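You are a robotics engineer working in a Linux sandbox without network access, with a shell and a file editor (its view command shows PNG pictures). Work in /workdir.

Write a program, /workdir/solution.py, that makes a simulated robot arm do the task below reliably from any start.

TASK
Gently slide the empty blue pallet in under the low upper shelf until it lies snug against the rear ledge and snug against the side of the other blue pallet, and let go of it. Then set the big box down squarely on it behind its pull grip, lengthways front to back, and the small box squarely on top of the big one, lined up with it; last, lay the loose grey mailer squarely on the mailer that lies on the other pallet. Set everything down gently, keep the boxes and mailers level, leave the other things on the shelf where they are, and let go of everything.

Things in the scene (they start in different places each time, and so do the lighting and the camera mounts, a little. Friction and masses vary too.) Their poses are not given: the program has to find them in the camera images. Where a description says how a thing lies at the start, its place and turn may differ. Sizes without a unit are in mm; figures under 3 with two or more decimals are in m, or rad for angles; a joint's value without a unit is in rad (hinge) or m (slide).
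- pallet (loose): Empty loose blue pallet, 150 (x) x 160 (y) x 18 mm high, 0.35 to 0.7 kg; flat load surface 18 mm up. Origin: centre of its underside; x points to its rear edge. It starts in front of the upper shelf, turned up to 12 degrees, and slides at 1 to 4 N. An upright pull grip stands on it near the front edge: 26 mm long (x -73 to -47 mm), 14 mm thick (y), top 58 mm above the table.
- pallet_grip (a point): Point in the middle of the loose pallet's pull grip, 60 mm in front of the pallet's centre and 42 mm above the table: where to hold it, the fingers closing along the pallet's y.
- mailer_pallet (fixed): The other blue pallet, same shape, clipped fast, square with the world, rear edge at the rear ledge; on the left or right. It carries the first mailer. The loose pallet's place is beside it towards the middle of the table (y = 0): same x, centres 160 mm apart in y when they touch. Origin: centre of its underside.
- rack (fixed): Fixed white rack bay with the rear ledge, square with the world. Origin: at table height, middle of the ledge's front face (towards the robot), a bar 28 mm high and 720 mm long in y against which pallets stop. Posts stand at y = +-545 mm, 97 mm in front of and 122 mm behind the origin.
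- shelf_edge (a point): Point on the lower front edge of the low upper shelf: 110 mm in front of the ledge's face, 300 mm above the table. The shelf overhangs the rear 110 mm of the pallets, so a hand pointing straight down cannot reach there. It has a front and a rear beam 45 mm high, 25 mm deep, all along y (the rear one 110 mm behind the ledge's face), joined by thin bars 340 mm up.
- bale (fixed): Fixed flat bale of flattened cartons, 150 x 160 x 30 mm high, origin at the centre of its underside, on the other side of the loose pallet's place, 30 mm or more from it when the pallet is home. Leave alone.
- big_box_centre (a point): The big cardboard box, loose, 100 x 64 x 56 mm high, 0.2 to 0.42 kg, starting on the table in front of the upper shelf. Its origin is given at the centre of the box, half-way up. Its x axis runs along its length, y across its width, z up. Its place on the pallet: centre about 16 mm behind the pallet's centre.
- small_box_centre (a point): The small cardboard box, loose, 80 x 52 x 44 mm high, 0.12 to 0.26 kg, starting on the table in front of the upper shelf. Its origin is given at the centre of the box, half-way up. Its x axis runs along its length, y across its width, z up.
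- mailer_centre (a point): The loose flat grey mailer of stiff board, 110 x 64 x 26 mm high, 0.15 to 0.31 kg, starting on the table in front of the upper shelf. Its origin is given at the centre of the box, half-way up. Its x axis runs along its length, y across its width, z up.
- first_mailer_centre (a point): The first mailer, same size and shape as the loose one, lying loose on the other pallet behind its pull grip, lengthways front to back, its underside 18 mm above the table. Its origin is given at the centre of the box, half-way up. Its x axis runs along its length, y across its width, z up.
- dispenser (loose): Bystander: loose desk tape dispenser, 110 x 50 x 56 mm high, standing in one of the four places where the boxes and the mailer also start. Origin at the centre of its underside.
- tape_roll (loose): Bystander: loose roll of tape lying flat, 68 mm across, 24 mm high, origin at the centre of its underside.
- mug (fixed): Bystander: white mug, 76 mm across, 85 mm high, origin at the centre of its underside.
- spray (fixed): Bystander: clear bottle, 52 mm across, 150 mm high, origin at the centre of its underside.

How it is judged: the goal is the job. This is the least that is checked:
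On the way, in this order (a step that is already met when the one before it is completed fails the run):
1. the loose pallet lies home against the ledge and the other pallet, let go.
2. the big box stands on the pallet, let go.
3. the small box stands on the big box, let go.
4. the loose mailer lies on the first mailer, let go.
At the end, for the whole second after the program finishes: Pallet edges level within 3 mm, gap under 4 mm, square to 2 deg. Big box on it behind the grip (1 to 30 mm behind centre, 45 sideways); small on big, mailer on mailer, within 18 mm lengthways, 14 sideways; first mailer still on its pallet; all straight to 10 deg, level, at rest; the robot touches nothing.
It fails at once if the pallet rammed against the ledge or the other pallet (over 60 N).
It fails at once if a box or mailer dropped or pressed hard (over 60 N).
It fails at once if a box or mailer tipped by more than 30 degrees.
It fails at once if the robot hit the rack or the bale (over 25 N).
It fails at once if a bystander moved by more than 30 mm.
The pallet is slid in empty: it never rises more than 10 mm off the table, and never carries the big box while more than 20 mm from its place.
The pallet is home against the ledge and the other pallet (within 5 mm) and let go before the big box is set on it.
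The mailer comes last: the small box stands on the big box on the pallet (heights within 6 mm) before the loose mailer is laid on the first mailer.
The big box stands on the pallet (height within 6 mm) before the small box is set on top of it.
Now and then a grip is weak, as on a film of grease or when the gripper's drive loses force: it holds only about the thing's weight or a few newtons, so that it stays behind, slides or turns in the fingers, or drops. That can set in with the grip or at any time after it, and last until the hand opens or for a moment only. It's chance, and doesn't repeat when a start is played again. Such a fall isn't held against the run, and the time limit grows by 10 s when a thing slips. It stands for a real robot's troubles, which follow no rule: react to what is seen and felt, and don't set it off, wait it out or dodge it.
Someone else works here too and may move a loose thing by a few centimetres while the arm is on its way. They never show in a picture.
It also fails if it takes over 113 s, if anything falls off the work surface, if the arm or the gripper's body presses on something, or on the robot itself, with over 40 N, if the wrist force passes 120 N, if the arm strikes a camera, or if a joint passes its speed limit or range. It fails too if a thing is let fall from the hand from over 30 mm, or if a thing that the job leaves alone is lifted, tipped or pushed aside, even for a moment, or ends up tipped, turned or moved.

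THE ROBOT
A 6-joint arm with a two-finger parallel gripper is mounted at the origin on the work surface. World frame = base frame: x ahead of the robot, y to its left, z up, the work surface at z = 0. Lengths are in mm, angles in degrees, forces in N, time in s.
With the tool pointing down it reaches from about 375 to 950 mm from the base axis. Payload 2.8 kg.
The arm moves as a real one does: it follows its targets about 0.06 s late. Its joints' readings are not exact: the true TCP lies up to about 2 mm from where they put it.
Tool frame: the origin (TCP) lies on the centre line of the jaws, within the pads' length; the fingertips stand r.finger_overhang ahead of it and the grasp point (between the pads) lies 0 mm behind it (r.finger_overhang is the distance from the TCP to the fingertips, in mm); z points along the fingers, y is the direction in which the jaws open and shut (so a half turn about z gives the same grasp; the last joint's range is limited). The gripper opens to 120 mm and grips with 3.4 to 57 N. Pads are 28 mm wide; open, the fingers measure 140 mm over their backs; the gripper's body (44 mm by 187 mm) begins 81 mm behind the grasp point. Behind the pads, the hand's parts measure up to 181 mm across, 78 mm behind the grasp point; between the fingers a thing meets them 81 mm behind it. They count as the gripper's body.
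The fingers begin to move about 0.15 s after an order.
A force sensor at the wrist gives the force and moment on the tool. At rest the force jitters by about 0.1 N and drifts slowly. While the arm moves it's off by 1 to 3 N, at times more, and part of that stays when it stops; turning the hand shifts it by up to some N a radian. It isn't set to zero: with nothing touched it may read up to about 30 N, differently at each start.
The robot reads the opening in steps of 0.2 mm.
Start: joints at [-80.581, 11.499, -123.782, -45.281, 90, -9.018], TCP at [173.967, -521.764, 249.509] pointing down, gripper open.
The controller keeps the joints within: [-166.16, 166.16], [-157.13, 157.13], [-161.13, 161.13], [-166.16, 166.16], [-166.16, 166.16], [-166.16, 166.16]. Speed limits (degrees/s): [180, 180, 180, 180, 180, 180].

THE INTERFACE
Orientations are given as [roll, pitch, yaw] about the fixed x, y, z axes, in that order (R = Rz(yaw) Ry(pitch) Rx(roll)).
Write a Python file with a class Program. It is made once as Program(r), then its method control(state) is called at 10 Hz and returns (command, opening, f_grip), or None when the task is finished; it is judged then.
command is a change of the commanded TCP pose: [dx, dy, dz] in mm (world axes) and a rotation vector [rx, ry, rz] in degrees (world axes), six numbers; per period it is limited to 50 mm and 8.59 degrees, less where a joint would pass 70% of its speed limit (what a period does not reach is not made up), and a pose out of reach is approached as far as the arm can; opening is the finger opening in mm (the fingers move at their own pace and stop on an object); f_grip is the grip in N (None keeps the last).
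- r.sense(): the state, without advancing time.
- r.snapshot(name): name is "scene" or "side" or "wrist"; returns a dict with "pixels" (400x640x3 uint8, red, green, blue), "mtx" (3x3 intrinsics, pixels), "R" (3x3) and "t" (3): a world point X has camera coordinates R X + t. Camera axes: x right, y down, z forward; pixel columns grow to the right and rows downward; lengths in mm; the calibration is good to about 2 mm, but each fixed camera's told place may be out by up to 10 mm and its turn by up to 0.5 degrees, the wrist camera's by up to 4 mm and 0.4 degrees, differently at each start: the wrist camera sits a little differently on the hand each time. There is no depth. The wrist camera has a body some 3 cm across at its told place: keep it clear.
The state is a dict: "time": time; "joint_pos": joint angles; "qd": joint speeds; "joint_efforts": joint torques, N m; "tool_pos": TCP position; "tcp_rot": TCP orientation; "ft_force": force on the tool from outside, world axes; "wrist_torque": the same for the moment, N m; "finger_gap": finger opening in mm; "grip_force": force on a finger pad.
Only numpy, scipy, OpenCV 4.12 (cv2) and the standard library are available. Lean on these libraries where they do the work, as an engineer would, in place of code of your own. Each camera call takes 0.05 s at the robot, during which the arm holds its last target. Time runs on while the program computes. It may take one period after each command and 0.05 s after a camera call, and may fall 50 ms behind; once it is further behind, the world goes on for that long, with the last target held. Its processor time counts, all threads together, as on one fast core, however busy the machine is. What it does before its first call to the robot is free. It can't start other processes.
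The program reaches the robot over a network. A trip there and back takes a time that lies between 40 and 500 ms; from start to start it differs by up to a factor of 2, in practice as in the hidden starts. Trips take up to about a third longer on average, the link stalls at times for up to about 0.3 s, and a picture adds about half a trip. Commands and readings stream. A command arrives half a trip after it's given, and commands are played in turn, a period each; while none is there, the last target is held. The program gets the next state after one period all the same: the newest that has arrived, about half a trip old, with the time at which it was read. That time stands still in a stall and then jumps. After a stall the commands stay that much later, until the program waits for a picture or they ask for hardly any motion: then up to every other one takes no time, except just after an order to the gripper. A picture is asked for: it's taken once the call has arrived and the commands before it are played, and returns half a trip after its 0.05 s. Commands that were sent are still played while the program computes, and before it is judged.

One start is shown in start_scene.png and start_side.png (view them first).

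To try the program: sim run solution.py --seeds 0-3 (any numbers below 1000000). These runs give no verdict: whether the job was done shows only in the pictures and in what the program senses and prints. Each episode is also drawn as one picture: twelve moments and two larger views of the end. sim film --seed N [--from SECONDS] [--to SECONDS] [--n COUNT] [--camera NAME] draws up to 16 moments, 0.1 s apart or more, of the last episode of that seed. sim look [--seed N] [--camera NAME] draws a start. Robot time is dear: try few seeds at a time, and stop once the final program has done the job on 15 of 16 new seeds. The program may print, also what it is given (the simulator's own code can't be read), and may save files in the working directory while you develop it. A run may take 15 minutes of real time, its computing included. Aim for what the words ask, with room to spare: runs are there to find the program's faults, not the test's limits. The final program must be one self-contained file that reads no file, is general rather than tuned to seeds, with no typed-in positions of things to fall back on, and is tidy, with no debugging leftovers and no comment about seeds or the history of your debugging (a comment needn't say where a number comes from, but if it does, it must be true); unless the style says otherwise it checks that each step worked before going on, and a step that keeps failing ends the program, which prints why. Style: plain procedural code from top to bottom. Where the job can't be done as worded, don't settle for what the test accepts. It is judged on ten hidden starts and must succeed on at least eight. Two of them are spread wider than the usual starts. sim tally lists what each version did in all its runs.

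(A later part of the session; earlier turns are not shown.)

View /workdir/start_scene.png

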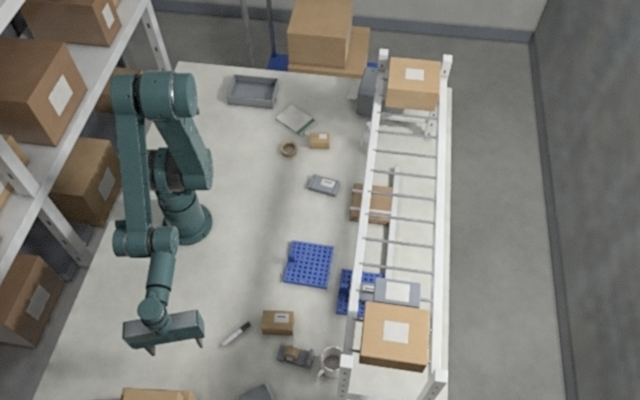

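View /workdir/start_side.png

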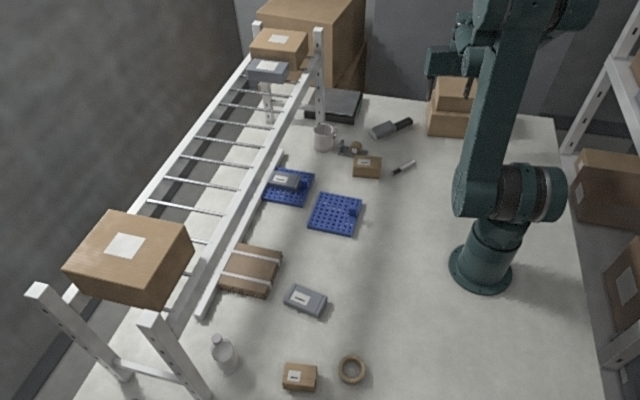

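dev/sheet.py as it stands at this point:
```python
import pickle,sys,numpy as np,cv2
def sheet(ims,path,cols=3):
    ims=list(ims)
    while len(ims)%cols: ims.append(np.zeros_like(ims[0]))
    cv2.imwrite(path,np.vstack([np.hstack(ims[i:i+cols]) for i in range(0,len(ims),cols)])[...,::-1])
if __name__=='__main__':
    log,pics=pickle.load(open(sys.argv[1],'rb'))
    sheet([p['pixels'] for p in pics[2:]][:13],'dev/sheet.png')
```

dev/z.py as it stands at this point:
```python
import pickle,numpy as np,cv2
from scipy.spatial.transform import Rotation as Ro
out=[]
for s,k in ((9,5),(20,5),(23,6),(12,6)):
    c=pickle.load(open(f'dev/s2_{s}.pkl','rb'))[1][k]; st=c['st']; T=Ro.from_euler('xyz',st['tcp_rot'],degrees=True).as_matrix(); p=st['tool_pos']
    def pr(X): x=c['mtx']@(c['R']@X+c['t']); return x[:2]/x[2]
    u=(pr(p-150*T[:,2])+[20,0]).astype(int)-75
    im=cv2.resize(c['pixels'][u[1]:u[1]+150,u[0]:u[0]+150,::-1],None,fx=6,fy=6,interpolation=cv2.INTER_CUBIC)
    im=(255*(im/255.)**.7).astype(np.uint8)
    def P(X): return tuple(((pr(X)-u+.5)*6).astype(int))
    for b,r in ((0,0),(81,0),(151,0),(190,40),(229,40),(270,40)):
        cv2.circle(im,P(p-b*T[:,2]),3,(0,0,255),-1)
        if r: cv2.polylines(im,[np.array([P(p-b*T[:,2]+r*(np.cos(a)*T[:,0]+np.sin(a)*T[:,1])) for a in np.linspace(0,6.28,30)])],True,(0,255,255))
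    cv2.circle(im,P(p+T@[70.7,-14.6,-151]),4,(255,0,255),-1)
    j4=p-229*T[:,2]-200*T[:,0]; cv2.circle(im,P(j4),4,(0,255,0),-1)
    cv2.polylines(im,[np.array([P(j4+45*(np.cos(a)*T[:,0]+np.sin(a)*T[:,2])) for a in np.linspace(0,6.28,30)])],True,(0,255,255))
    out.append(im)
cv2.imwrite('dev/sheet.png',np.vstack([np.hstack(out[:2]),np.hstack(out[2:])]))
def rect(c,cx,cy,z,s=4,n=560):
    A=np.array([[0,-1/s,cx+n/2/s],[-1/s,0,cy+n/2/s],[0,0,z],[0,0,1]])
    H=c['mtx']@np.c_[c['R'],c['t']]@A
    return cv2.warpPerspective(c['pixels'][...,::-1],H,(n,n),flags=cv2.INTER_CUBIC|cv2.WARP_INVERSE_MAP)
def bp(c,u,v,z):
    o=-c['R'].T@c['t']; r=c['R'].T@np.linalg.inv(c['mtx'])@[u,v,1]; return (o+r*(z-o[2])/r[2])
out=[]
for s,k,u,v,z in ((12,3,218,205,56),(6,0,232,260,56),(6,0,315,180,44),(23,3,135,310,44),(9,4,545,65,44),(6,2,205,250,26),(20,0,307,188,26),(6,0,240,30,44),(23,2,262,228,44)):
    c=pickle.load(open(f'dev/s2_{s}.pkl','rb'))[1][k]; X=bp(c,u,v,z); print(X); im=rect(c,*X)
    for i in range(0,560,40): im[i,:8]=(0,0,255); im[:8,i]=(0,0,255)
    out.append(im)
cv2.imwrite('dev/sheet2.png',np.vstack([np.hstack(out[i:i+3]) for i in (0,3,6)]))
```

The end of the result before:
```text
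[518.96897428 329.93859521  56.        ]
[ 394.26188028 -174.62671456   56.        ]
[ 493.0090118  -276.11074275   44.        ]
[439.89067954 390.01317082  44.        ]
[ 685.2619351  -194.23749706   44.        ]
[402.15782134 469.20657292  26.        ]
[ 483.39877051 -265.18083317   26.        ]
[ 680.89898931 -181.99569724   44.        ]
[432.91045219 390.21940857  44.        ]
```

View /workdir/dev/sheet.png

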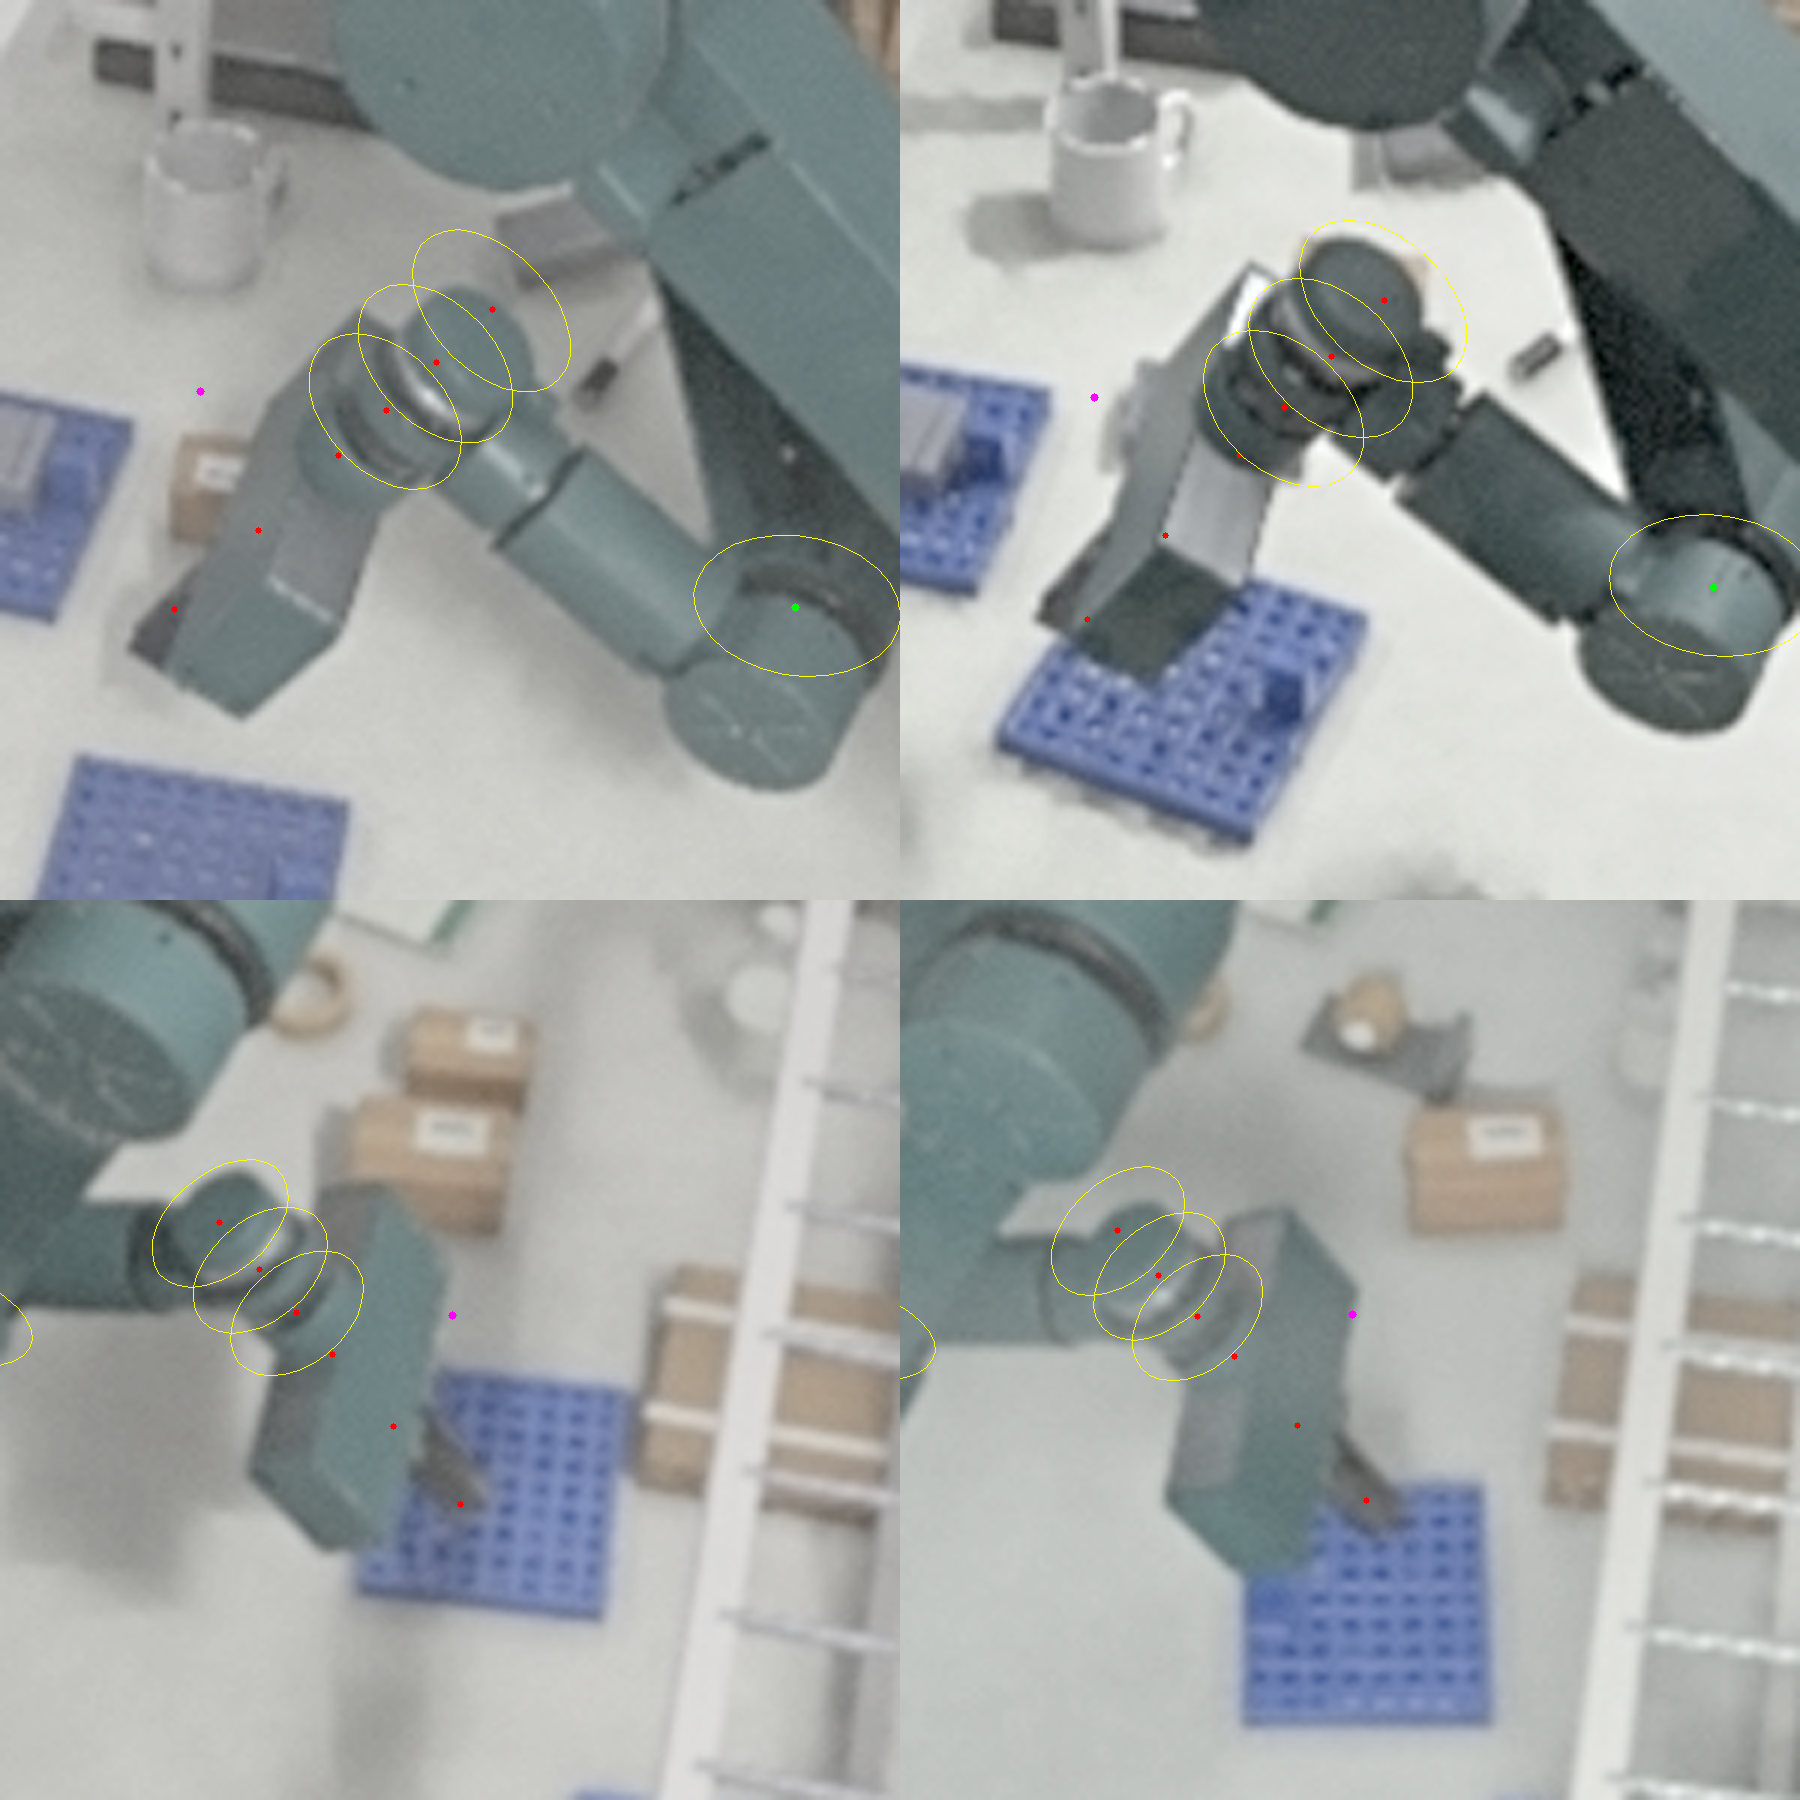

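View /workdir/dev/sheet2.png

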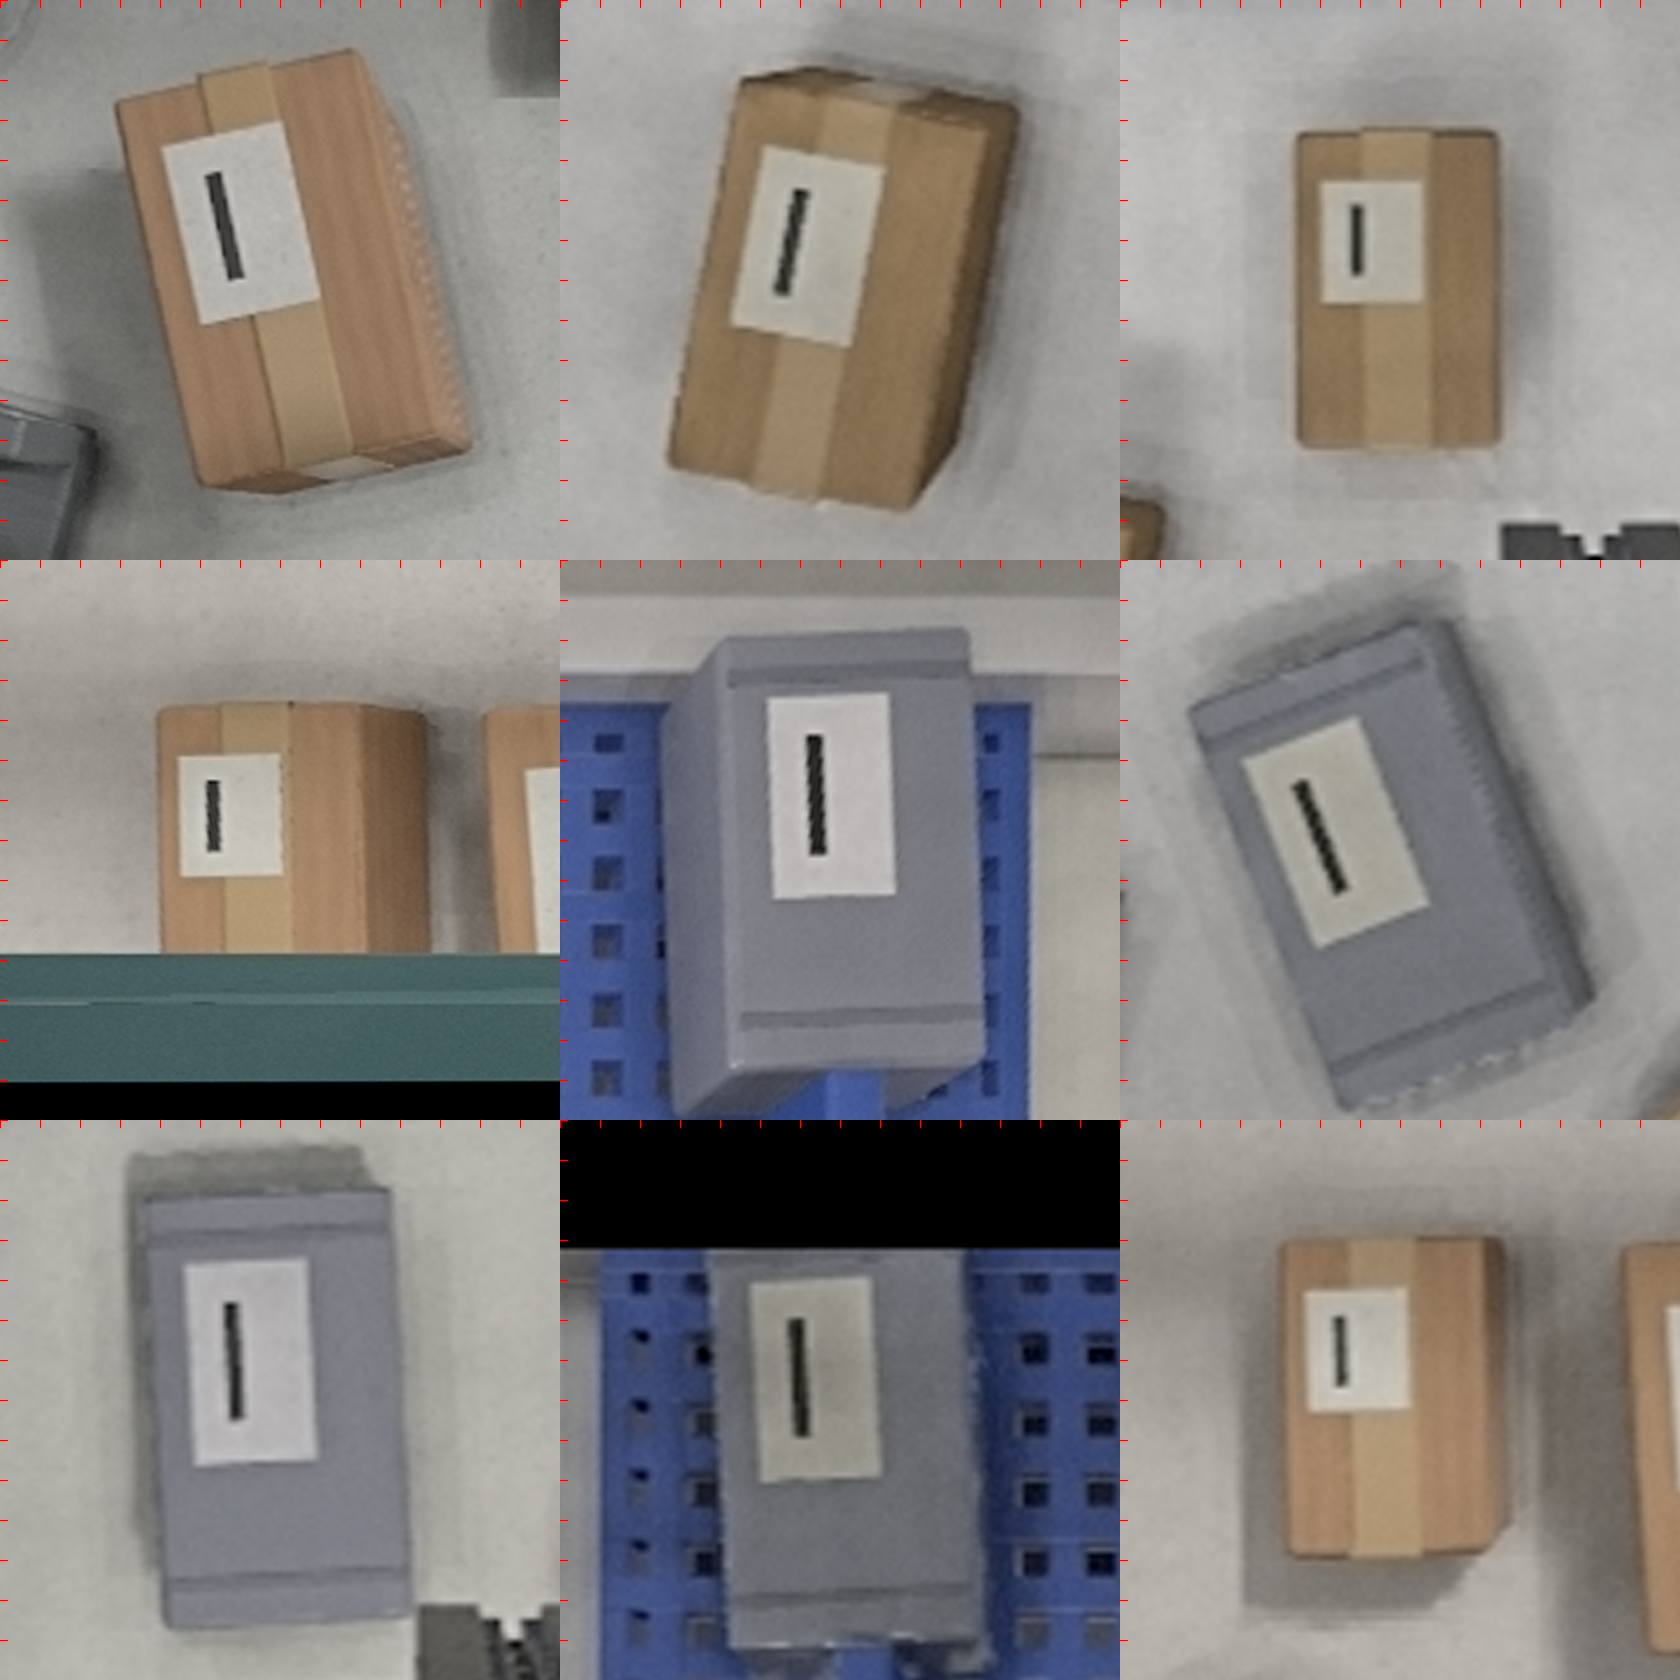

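```bash
cd /workdir; cat > dev/vis.py <<'E'
from collections import namedtuple
from itertools import product
from types import SimpleNamespace

import cv2
import numpy as np
from scipy.optimize import least_squares
from scipy.spatial.transform import Rotation

cv2.setNumThreads(1)

# ---------------------------------------------------------------- the things
# A thing's pose is [x, y, z, yaw, pitch, roll] of the centre of its underside.
# label and bar are printed rectangles on the top face: (x, y, length, width).
Thing = namedtuple("Thing", "name size colour label bar")
PALLET = Thing("pallet", (150, 160, 18), "blue", None, None)
BIG_BOX = Thing("big box", (100, 64, 56), "brown", (12, 8, 45, 30), (12, 12.5, 27, 3.6))
SMALL_BOX = Thing("small box", (80, 52, 44), "brown", (12, 6.3, 30, 26), (12, 10.2, 18, 3.1))
MAILER = Thing("mailer", (110, 64, 26), "grey", (12, 6, 50, 30), (12, 10.5, 30, 3.6))


# -------------------------------------------------------------------- vision
def turn(pose):
    return Rotation.from_euler("ZYX", pose[3:6], degrees=True).as_matrix()


def to_world(pose, points):
    return np.asarray(points, float) @ turn(pose).T + pose[:3]


def corners(thing):
    length, width, height = thing.size
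    return np.array(list(product((-length / 2, length / 2), (-width / 2, width / 2), (0, height))))


def project(view, points):
    pixels = (points - view.eye) @ view.lens.T
    return pixels[:, :2] / np.maximum(pixels[:, 2:], 1)


def hide(view, mask, points, margin):
    """Clear the outline of a convex body, and a margin in pixels, from a mask."""
    hull = cv2.convexHull(np.round(project(view, points)).astype(np.int32))
    cv2.fillConvexPoly(mask, hull, 0)
    cv2.polylines(mask, [hull], True, 0, 2 * margin)


def make_view(shot, tcp, axes, gap, eye_shift):
    """Colour channels and geometry of a wrist picture, with the hand masked out."""
    rgb = cv2.GaussianBlur(shot["pixels"].astype(np.float32), (0, 0), 0.7)
    red, _, blue = cv2.split(rgb)
    view = SimpleNamespace(
        eye=-shot["R"].T @ shot["t"] + axes @ eye_shift, lens=shot["mtx"] @ shot["R"],
        red=red, blue=blue, warmth=200 * (red - blue) / (red + blue + 20),
        free=np.ones(red.shape, np.uint8), rgb=shot["pixels"])
    parts = [product((-22, 22), (-94, 94), (-130, -81))]
    for side in (-1, 1):
        parts.append(product((-14, 14), side * (gap / 2 + np.array([0, 10])), (-78, 11)))
        parts.append(product((-22, 22), side * (gap / 2 + np.array([0, 31])), (-81, -72)))
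    for part in parts:
        hide(view, view.free, np.array(list(part)) @ axes.T + tcp, 5)
    return view


def sample(image, pixels):
    pixels = pixels.astype(np.float32)
    return cv2.remap(image, pixels[..., 0], pixels[..., 1], cv2.INTER_LINEAR)


def from_above(view, image, centre, yaw, reach, cell):
    """Resample an image on a level grid about a centre; also gives the map from cells to world."""
    count = (2 * np.asarray(reach) / cell).astype(int) + 1
    axes = turn([0, 0, 0, yaw, 0, 0])[:, :2] * cell
    to_plane = np.c_[axes, centre - axes @ (count - 1) / 2]
    warp = view.lens @ (to_plane - np.outer(view.eye, [0, 0, 1]))
    return cv2.warpPerspective(image, warp, tuple(count), flags=cv2.INTER_LINEAR | cv2.WARP_INVERSE_MAP), to_plane


def template(thing, cell):
    """What a thing looks like from above: a pallet's rim, or a parcel's label on its plain top."""
    length, width, _ = thing.size
    border = 9 if thing is PALLET else -3
    nx, ny = (round((side / 2 + border) / cell) for side in (length, width))
    x, y = np.meshgrid(np.arange(-nx, nx + 1) * cell, np.arange(-ny, ny + 1) * cell)

    def patch(cx, cy, dx, dy):
        return (np.clip((dx / 2 - abs(x - cx)) / cell + 0.5, 0, 1)
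                * np.clip((dy / 2 - abs(y - cy)) / cell + 0.5, 0, 1))

    if thing is PALLET:
        image = 2 * patch(0, 0, length, width) - 1 - patch(0, 0, length - 36, width - 36)
        return (image / abs(image).sum()).astype(np.float32)
    return (patch(*thing.label) - 1.1 * patch(*thing.bar)).astype(np.float32)


def label_channel(view, thing):
    """The channel in which the label stands out most from the parcel."""
    return view.blue if thing.colour == "brown" else view.red


def candidates(view, thing, centre, reach, yaws, count):
    """The best few rough poses within reach (x, y) of a centre, by template matching."""
    if thing is PALLET:
        cell, method = 3.0, cv2.TM_CCORR
        blue = cv2.morphologyEx((view.warmth < -32).astype(np.uint8), cv2.MORPH_CLOSE, np.ones((5, 5)))
        image = (2 * blue.astype(np.float32) - 1) * view.free
    else:
        cell, method, image = 2.0, cv2.TM_CCOEFF_NORMED, label_channel(view, thing)
    pattern = template(thing, cell)
    half = (np.array(pattern.shape[::-1]) - 1) / 2
    up = np.array([0, 0, thing.size[2]])
    found = []
    for yaw in yaws:
        span = abs(turn([0, 0, 0, yaw, 0, 0])[:2, :2]) @ reach + half * cell
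        top, to_plane = from_above(view, image, centre + up, yaw, span, cell)
        scores = cv2.matchTemplate(top, pattern, method)
        for _ in range(count):
            _, score, _, peak = cv2.minMaxLoc(scores)
            cv2.circle(scores, peak, 15, -1, -1)
            place = to_plane @ np.r_[peak + half, 1] - up
            if np.all(abs(place - centre)[:2] <= np.add(reach, cell)):
                found.append((score, np.r_[place, yaw, 0, 0]))
    poses = []
    for score, pose in sorted(found, key=lambda entry: -entry[0]):
        if score > 0.3 and all(np.linalg.norm((pose - other)[:2]) > 25 for other in poses):
            poses.append(pose)
    return poses[:count]


def model_edges(view, thing, pose):
    """Points on the thing's outline, label and bar, their directions, inner points and kinds."""
    box = corners(thing)
    eye = turn(pose).T @ (view.eye - pose[:3])
    facing = np.c_[eye < box[0], eye > box[-1]]
    edges = []
    for i, axis in product(range(8), range(3)):
        ends = [i >> 2 & 1, i >> 1 & 1, i & 1]
        if not ends[axis] and sum(facing[k, ends[k]] for k in range(3) if k != axis) == 1:
            edges.append((box[i], box[i + (4 >> axis)], box.mean(axis=0), 0))
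    for kind, rectangle in ((1, thing.label), (2, thing.bar)):
        if rectangle:
            middle = np.r_[rectangle[:2], thing.size[2]]
            ring = middle + np.array([[1, 1, 0], [-1, 1, 0], [-1, -1, 0], [1, -1, 0]]) * np.r_[rectangle[2:], 0] / 2
            edges += [(ring[k - 1], ring[k], middle, kind) for k in range(4)]
    rows = []
    for start, end, inner, kind in edges:
        length = np.linalg.norm(end - start)
        for along in np.linspace(3, length - 3, int(length / (3 if kind else 5))) if length > 8 else ():
            direction = (end - start) / length
            rows.append(np.r_[start + along * direction, direction, inner, kind])
    rows = np.array(rows)
    return rows[:, :3], rows[:, 3:6], rows[:, 6:9], rows[:, 9].astype(int)


def fit(view, thing, pose, free=(0, 1, 3), blockers=()):
    """Refine the free entries of a pose on the picture's edges; also gives the share of edges that agree."""
    pose, free = np.array(pose, float), list(free)
    mask = view.free.copy()
    for other, other_pose in blockers:
        hide(view, mask, to_world(other_pose, corners(other)), 3)
    points, directions, inner, kinds = model_edges(view, thing, pose)
    outline = {"blue": -view.warmth, "brown": view.warmth, "grey": -3 * view.warmth}[thing.colour]
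    channels = (outline, label_channel(view, thing), -label_channel(view, thing))
    weights = np.where(kinds == 0, 0.5, 1.0)
    for reach in (7, 4, 2.5):
        pixels = project(view, to_world(pose, points))
        tangents = project(view, to_world(pose, points + directions)) - pixels
        normals = tangents[:, ::-1] * [1, -1] / np.linalg.norm(tangents, axis=1, keepdims=True)
        normals *= np.sign(np.sum(normals * (pixels - project(view, to_world(pose, inner))), axis=1))[:, None]
        steps = np.arange(-reach - 0.5, reach + 0.6, 0.25)
        lines = pixels[:, None] + normals[:, None] * steps[:, None]
        profiles = np.choose(kinds[:, None], [sample(channel, lines) for channel in channels])
        fall, steps = profiles[:, :-4] - profiles[:, 4:], steps[2:-2]
        best = np.argmax(fall * np.exp(-0.5 * (steps / reach) ** 2), axis=1)
        near = abs(steps - steps[best, None]) <= 1
        mass = near * np.maximum(fall, 0) ** 2 + 1e-9
        targets = pixels + normals * (mass @ steps / mass.sum(axis=1))[:, None]
        seen = sample(mask, lines).min(axis=1) > 0
        use = seen & (fall[np.arange(len(best)), best] > 3)
        if use.sum() < 20:
            return pose, 0.0

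        def misfit(values):
            pose[free] = values
            return np.sum((project(view, to_world(pose, points)) - targets) * normals, axis=1)

        result = least_squares(lambda values: (weights * misfit(values))[use], pose[free],
                               loss="cauchy", f_scale=0.5, max_nfev=8)
        agree = use & (abs(misfit(result.x)) < np.where(kinds == 0, 2.0, 1.0))
    shares = [agree[group].sum() / max(seen[group].sum(), 0.5 * group.sum())
              for group in (kinds == 0, kinds == 1) if group.any()]
    view.dbg = (shares, targets, agree, seen, kinds, project(view, to_world(pose, points)))
    return pose, np.average(shares, weights=(1, 2)[:len(shares)])


def has_colour(view, thing, pose):
    """Whether the plain part of a parcel's top is brown or grey, as it should be."""
    spots = [(x, y, thing.size[2]) for x in range(-24, 25, 8) for y in (-14, -20)]
    warmth = np.median(sample(view.warmth, project(view, to_world(pose, spots))[None]))
    return warmth > 8 if thing.colour == "brown" else -30 < warmth < 6
E
cat > dev/t1.py <<'E'
import sys,pickle,time,glob; sys.path.insert(0,'dev')
from vis import *
from sheet import sheet
np.set_printoptions(precision=1,suppress=True,linewidth=170)
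ims=[]; avg={}
for f in sorted(glob.glob('dev/s2_*.pkl')):
  for k,c in enumerate(pickle.load(open(f,'rb'))[1][:5]):
    st=c['st']; T=Rotation.from_euler('xyz',st['tcp_rot'],degrees=True).as_matrix()
    v=make_view(c,st['tool_pos'],T,st['finger_gap'],np.zeros(3)); im=c['pixels'].copy(); im[v.free==0]//=2; t0=time.process_time()
    for th,cen,re in ((PALLET,(580,0,0),(180,260)),(BIG_BOX,(480,v.eye[1],0),(150,330)),(SMALL_BOX,(480,v.eye[1],0),(150,330)),(MAILER,(480,v.eye[1],0),(150,330)),(MAILER,(690,0,18),(50,260))):
        for p0 in candidates(v,th,np.array(cen,float),np.array(re),range(-32,33,8) if th is not PALLET else range(-16,17,4),2):
            p,q=fit(v,th,p0); 
            ok=th is PALLET or has_colour(v,th,p)
            if q>.45 and ok:
                sh,tg,ag,se,ki,px=v.dbg
                p6,q6=fit(v,th,p,range(6))
                print(f[7:-4],k,th.name,p[:4],'%.2f'%q,np.array(sh)*100,'6:',p6-p,'%.2f'%q6)
                if q>.7:
                  for a,b in zip(px,ag): cv2.circle(im,tuple(np.round(a).astype(int)),0,(0,255,0) if b else (255,0,0),-1)
                  if th is not PALLET and se.mean()>.9: avg.setdefault(th.name,[]).append(from_above(v,c['pixels'],p[:3]+[0,0,th.size[2]],p[3],(65,45),.125)[0])
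    print('  t',time.process_time()-t0); ims.append(im)
sheet(ims[:15],'dev/sheet.png')
o=[]
for th in (BIG_BOX,SMALL_BOX,MAILER):
    a=np.mean(avg[th.name],0).astype(np.uint8); print(len(avg[th.name]))
    for r in ((0,0)+th.size[:2],th.label,th.bar):
        cv2.rectangle(a,(round(520+8*(r[0]-r[2]/2)),round(360+8*(r[1]-r[3]/2))),(round(520+8*(r[0]+r[2]/2)),round(360+8*(r[1]+r[3]/2))),(255,0,0))
    o.append(a)
sheet(o,'dev/sheet2.png',2)
E
python3 dev/t1.py
```

View /workdir/dev/sheet2.png

```text
12 0 pallet [492.1  12.3   0.    9.5] 1.00 [100.] 6: [-0.1 -0.2  0.3  0.   0.2 -0.4] 1.00
12 0 pallet [ 663.2 -191.1    0.    -0.4] 1.00 [100.] 6: [ 1.7  0.7 -5.   0.4  1.3  4.6] 1.00
12 0 small box [ 383.4 -403.9    0.    11.7] 1.00 [100. 100.] 6: [-1.9  4.8 -0.4  0.9  1.4  7. ] 0.99
12 0 mailer [ 442.  -289.3    0.    -2.4] 1.00 [100. 100.] 6: [ 2.7  2.5  4.2 -0.  -5.5  5.9] 1.00
12 0 mailer [ 673.9 -190.8   18.    -2.3] 0.67 [  1.6 100. ] 6: [-10.7 -10.4  26.6  -0.7  -2.5  -8.9] 0.72
  t 0.4445222830000004
12 1 pallet [492.2  10.4   0.    9.6] 1.00 [100.] 6: [-0.3  0.   1.8 -0.1  1.1 -0.6] 1.00
12 1 pallet [ 662.7 -193.4    0.    -0.2] 1.00 [100.] 6: [ 0.3 -0.8 -1.5  0.1  0.2  0.8] 1.00
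12 1 big box [522.5 330.6   0.   11.2] 1.00 [100. 100.] 6: [-0.1  6.7 -5.   1.2  0.3  3.5] 1.00
12 1 mailer [ 442.3 -292.6    0.    -2.3] 0.79 [74.4 80.8] 6: [-0.1 -4.1 -6.4  0.6 -1.2  0.6] 0.81
12 1 mailer [ 674.  -192.8   18.    -1.9] 0.69 [  6.6 100. ] 6: [-28.1  28.4  47.3  -3.6  10.1   9.5] 0.72
  t 0.44219412999999985
12 2 pallet [493.3   7.6   0.    9.7] 0.97 [96.9] 6: [-0.2  1.5  2.3 -0.1  0.   0.5] 0.97
12 2 pallet [483.3  65.4   0.   10.1] 0.48 [47.7] 6: [-0.2  1.7  0.7 -0.4  0.9 -1.7] 0.48
12 2 big box [523.2 328.5   0.   12. ] 0.99 [ 97.7 100. ] 6: [-1.9  9.9  0.8 -0.2 -0.4 10.3] 0.98
  t 0.45580244099999945
12 3 pallet [493.    9.3   0.    9.6] 0.89 [89.2] 6: [-11.9  16.5  36.2  -0.2   0.3  -0.5] 0.78
12 3 big box [523.1 329.6   0.   11.8] 0.97 [98.8 96. ] 6: [-0.5  2.3  1.1  0.6 -0.4  3.3] 0.99
  t 0.27144919000000023
12 4 pallet [ 662.5 -192.9    0.    -0.1] 0.88 [87.7] 6: [ 0.6 -1.1 -1.6 -0.   0.3  0.2] 0.88
12 4 pallet [492.7  10.2   0.    9.6] 1.00 [100.] 6: [-0.4 -0.1  1.5  0.1 -0.3  0.7] 1.00
12 4 mailer [ 674.4 -192.8   18.    -1.9] 0.79 [ 37.2 100. ] 6: [-15.   14.9  17.   -2.4   4.6   3.2] 0.85
  t 0.26840300000000017
20 0 pallet [476.9 -82.2   0.  -11.4] 0.98 [98.5] 6: [-0.   0.2 -0.   0.2  0.9 -1.7] 0.98
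20 0 pallet [ 660.4 -183.8    0.     0.1] 1.00 [100.] 6: [ 1.7  1.7 -6.5 -0.2 -0.1 -0.3] 1.00
20 0 small box [ 422.  -378.     0.    -2.7] 0.99 [ 97.7 100. ] 6: [ 0.3 -0.7 -8.   0.2 -1.3  1.4] 1.00
20 0 mailer [ 481.5 -264.5    0.     3. ] 1.00 [100. 100.] 6: [ 1.4  4.3 -2.1 -0.1 -3.7  9.3] 1.00
  t 0.3443688170000003
20 1 pallet [456.6 -67.4   0.  -11.4] 1.00 [100.] 6: [-0.2  0.4  1.8 -0.1  1.2  0.4] 1.00
20 1 pallet [ 661.5 -184.4    0.     0. ] 1.00 [100.] 6: [ 2.  -2.8 -5.6  0.5 -1.   0.7] 0.95
20 1 big box [454.4 291.4   0.    3. ] 0.99 [ 97.7 100. ] 6: [-0.6  7.5 -6.7  0.4  0.3  3.2] 1.00
20 1 mailer [ 482.5 -266.4    0.     3.4] 1.00 [ 98.7 100. ] 6: [ 0.8 -4.4 -6.9  0.2 -0.9 -0.1] 1.00
20 1 mailer [ 677.1 -190.    18.    -3.1] 0.71 [ 11.9 100. ] 6: [-13.9  21.4  34.7   2.8  -4.4   8.9] 0.79
  t 0.4037821130000001
20 2 pallet [457.8 -69.8   0.  -11.2] 1.00 [100.] 6: [ 0.3 -1.4 -3.   0.2 -0.4  0.8] 1.00
20 2 big box [455.7 290.6   0.    2.8] 0.99 [ 95.7 100. ] 6: [-6.1 27.4 53.   0.4  2.5 26.8] 0.96
  t 0.30271675700000067
20 3 big box [456.2 290.8   0.    4.2] 0.94 [ 80.9 100. ] 6: [-4.5  2.1  3.1  0.4  4.6  3.1] 0.99
  t 0.18343176800000016
20 4 pallet [ 661.5 -183.7    0.     0.1] 0.89 [89.2] 6: [ 1.2 -2.1 -3.2 -0.1  0.4  0.1] 0.89
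20 4 pallet [457.5 -67.2   0.  -11.6] 0.63 [63.1] 6: [-0.3 -0.4  1.5  0.4  0.1  1.9] 0.65
20 4 mailer [ 677.9 -189.7   18.    -2.7] 0.78 [ 34.6 100. ] 6: [-15.1  14.1  16.9  -2.6   5.1   2.4] 0.81
  t 0.25565750600000037
23 0 pallet [483.7  63.8   0.    3.9] 1.00 [100.] 6: [-0.  -0.7  0.4 -0.2  0.2 -1.1] 1.00
23 0 pallet [ 664.1 -194.     0.    -0.4] 1.00 [100.] 6: [-0.5 -0.5  5.1 -0.8 -2.7 -5.2] 1.00
23 0 mailer [ 512.4 -330.2    0.   -14.3] 1.00 [100. 100.] 6: [-1.3  1.1  3.5 -0.   2.6  1.2] 0.98
23 0 mailer [ 678.3 -197.1   18.    -0.8] 0.71 [ 12.1 100. ] 6: [-9.  -7.1 18.4  0.1  0.9 -6.8] 0.80
  t 0.4043104969999991
23 1 pallet [504.9  78.4   0.    3.9] 1.00 [100.] 6: [-0.1 -0.4  1.9 -0.2 -0.7 -1.2] 1.00
23 1 pallet [ 663.8 -195.3    0.    -0.2] 1.00 [100.] 6: [ 0.9 -1.6 -3.7 -0.2  0.3 -1.4] 1.00
23 1 big box [424.3 298.9   0.    3.4] 0.94 [ 81.4 100. ] 6: [-1.3  5.5 -3.9  0.6  0.9  3.1] 0.95
23 1 mailer [ 679.  -199.1   18.    -0.9] 0.67 [15.5 92.3] 6: [-13.3  18.9  29.6   2.2  -1.8   7.7] 0.83
  t 0.4673924419999995
23 2 pallet [505.4  76.3   0.    4. ] 0.99 [99.2] 6: [-0.5  3.4  6.8 -0.4  0.7  2.4] 1.00
23 2 pallet [507.9  40.2   0.    3.9] 0.55 [55.4] 6: [-0.8  3.9  4.3 -0.   1.2  2.9] 0.59
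23 2 big box [424.1 298.2   0.    3.2] 1.00 [100. 100.] 6: [ 5.2 12.   7.3 -1.  -5.3 11.6] 1.00
23 2 small box [433.5 394.7   0.    0.6] 1.00 [100. 100.] 6: [-1.5  1.6 -3.3  0.7  1.8  1.4] 1.00
  t 0.509603159000001
23 3 pallet [506.5  78.3   0.    3.6] 1.00 [100.] 6: [-1.5  2.   4.2 -0.1  0.7  1.6] 1.00
23 3 pallet [464.2  75.3   0.    4. ] 0.92 [91.9] 6: [ 0.4 -0.5 -1.5 -0.4  0.6 -1.1] 0.91
23 3 small box [434.2 396.4   0.    0.3] 0.99 [ 97.1 100. ] 6: [-1.   3.5 -6.4  1.2  1.9 -0.3] 0.99
  t 0.340456957999999
23 4 pallet [ 663.4 -193.9    0.    -0.3] 0.88 [87.7] 6: [ 0.3 -0.6 -0.8 -0.1  0.4  0.1] 0.88
23 4 pallet [506.6  79.6   0.    3.3] 1.00 [100.] 6: [ 0.9  0.5 -2.6  0.3  0.1  1.6] 1.00
23 4 mailer [ 679.2 -198.1   18.    -0.6] 0.74 [ 23.1 100. ] 6: [-21.7  21.   24.3  -3.6   5.8   3.4] 0.71
  t 0.29314016499999873
6 0 pallet [531.4   9.5   0.   -6.7] 1.00 [100.] 6: [ 0.2  1.  -1.4 -0.   0.4 -0.7] 1.00
6 0 pallet [ 663.1 -190.7    0.     0.2] 1.00 [100.] 6: [ 0.9  1.  -5.5  0.2  1.2  1.4] 1.00
6 0 big box [ 389.5 -171.8    0.   -11.6] 1.00 [ 98.8 100. ] 6: [-0.3  3.3 -1.6  0.5  0.8  3.1] 0.99
6 0 small box [ 490.7 -275.6    0.     0.3] 1.00 [100. 100.] 6: [ 3.9 -5.6 -2.6 -0.2 -5.  -7.6] 1.00
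  t 0.39305691999999937
6 1 pallet [532.6   7.4   0.   -6.7] 1.00 [100.] 6: [ 0.1 -0.  -1.1 -0.   0.2  0. ] 1.00
6 1 pallet [ 664.6 -192.6    0.     0.1] 0.97 [96.9] 6: [ 11.  -18.6 -36.2  -1.    1.4 -10.1] 0.83
6 1 big box [ 390.7 -175.2    0.   -10.8] 0.91 [ 72.3 100. ] 6: [ 0.1  1.5  1.6 -0.1  0.2  0.8] 0.99
6 1 small box [ 492.  -278.4    0.     0.3] 1.00 [ 98.5 100. ] 6: [ 1.  -5.5 -6.9  0.2 -0.6 -0.7] 1.00
6 1 mailer [ 676.  -184.4   18.     3.4] 0.68 [  4.9 100. ] 6: [-24.9  35.   58.5   2.4  -6.3  13. ] 0.77
  t 0.41165363
6 2 pallet [534.5   5.7   0.   -6.7] 1.00 [100.] 6: [ 0.5 -2.1 -2.8 -0.1  0.1  0. ] 0.98
6 2 pallet [540.3  55.8   0.   -6.7] 0.46 [46.2] 6: [ 1.7  8.1 -1.9 -1.   2.  -3.1] 0.51
6 2 mailer [395.4 475.2   0.   21.4] 0.98 [ 93.6 100. ] 6: [-0.5  3.2 -4.9 -0.5 -1.5  2.6] 0.98
  t 0.2610858130000011
6 3 pallet [534.8   5.8   0.   -6.6] 1.00 [100.] 6: [ 1.  -1.8 -3.6 -0.  -0.2  0. ] 1.00
6 3 pallet [541.3  64.    0.   -6.2] 0.45 [45.4] 6: [-0.3  2.9  5.  -0.8  5.6 -0.9] 0.47
  t 0.22071337700000093
6 4 pallet [ 663.9 -192.2    0.     0.1] 0.88 [87.7] 6: [ 0.6 -1.2 -1.6 -0.1  0.3  0.2] 0.88
6 4 pallet [532.7   7.6   0.   -6.7] 1.00 [100.] 6: [ 0.4 -0.1 -0.6  0.   0.5  0.1] 1.00
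6 4 mailer [ 676.4 -184.3   18.     3.1] 0.77 [ 30.8 100. ] 6: [-12.8  12.   14.1  -2.2   4.    3.2] 0.76
  t 0.2508802360000004
9 0 pallet [ 669.1 -187.5    0.    -0.2] 1.00 [100.] 6: [ 0.4  0.3  0.2 -0.5 -1.2 -2.4] 1.00
9 0 pallet [485.6  77.    0.    4.5] 1.00 [100.] 6: [ 0.2  1.5 -2.5  0.1  0.3 -0. ] 1.00
9 0 small box [ 512.6 -219.9    0.     7.4] 1.00 [100. 100.] 6: [ 0.4  1.5 -6.1  0.4  0.5  0.7] 1.00
9 0 mailer [ 683.6 -197.2   18.     2. ] 0.67 [  0. 100.] 6: [-14.2 -10.4  29.   -1.4   0.4  -9.3] 0.82
  t 0.3010889919999986
9 1 pallet [486.5  74.5   0.    4.6] 1.00 [100.] 6: [ 0.   0.1 -0.3  0.1  0.7  0.4] 1.00
9 1 pallet [ 670.2 -188.8    0.    -0.1] 1.00 [100.] 6: [  4.4  -5.5 -12.8  -0.   -0.1  -4.8] 1.00
9 1 small box [ 513.1 -221.8    0.     6.8] 1.00 [100. 100.] 6: [ 0.8 -3.7 -6.3  0.  -0.1 -0.2] 1.00
9 1 mailer [ 684.9 -199.2   18.     2.2] 0.68 [  3.5 100. ] 6: [-28.7  41.3  65.6   3.6  -8.1  13.8] 0.81
  t 0.400997653000001
9 2 pallet [487.3  74.    0.    4.5] 0.98 [97.7] 6: [ 0.1 -0.4 -0.6  0.  -0.2  0.5] 0.98
9 2 pallet [490.2  38.1   0.    4.5] 0.49 [49.2] 6: [ 0.1  0.5  0.3  0.  -1.1  0.5] 0.49
9 2 big box [369.7 445.4   0.    8.1] 0.99 [ 98.3 100. ] 6: [-1.4  2.9 -4.   0.1  0.4  1.6] 1.00
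  t 0.2938912389999988
9 3 pallet [467.3  64.8   0.    4.5] 1.00 [100.] 6: [ 0.5 -0.9 -1.6 -0.  -0.3 -0.3] 1.00
9 3 pallet [518.   68.7   0.    4.1] 0.48 [48.2] 6: [-0.1 -0.6 -0.8 -0.2  0.3  0.1] 0.48
  t 0.23849912100000026
9 4 pallet [ 668.9 -187.6    0.    -0.1] 0.87 [86.9] 6: [ 0.9 -1.4 -2.1 -0.1  0.2 -0.2] 0.87
9 4 pallet [467.4  64.6   0.    4.5] 0.76 [75.8] 6: [ 0.1  0.6 -0.7 -0.1 -0.  -0.6] 0.76
9 4 mailer [ 684.6 -198.7   18.     2.5] 0.76 [ 28.2 100. ] 6: [-9.2  8.2  9.6 -2.5  3.3  1. ] 0.76
  t 0.2541435740000004
6
5
10
```

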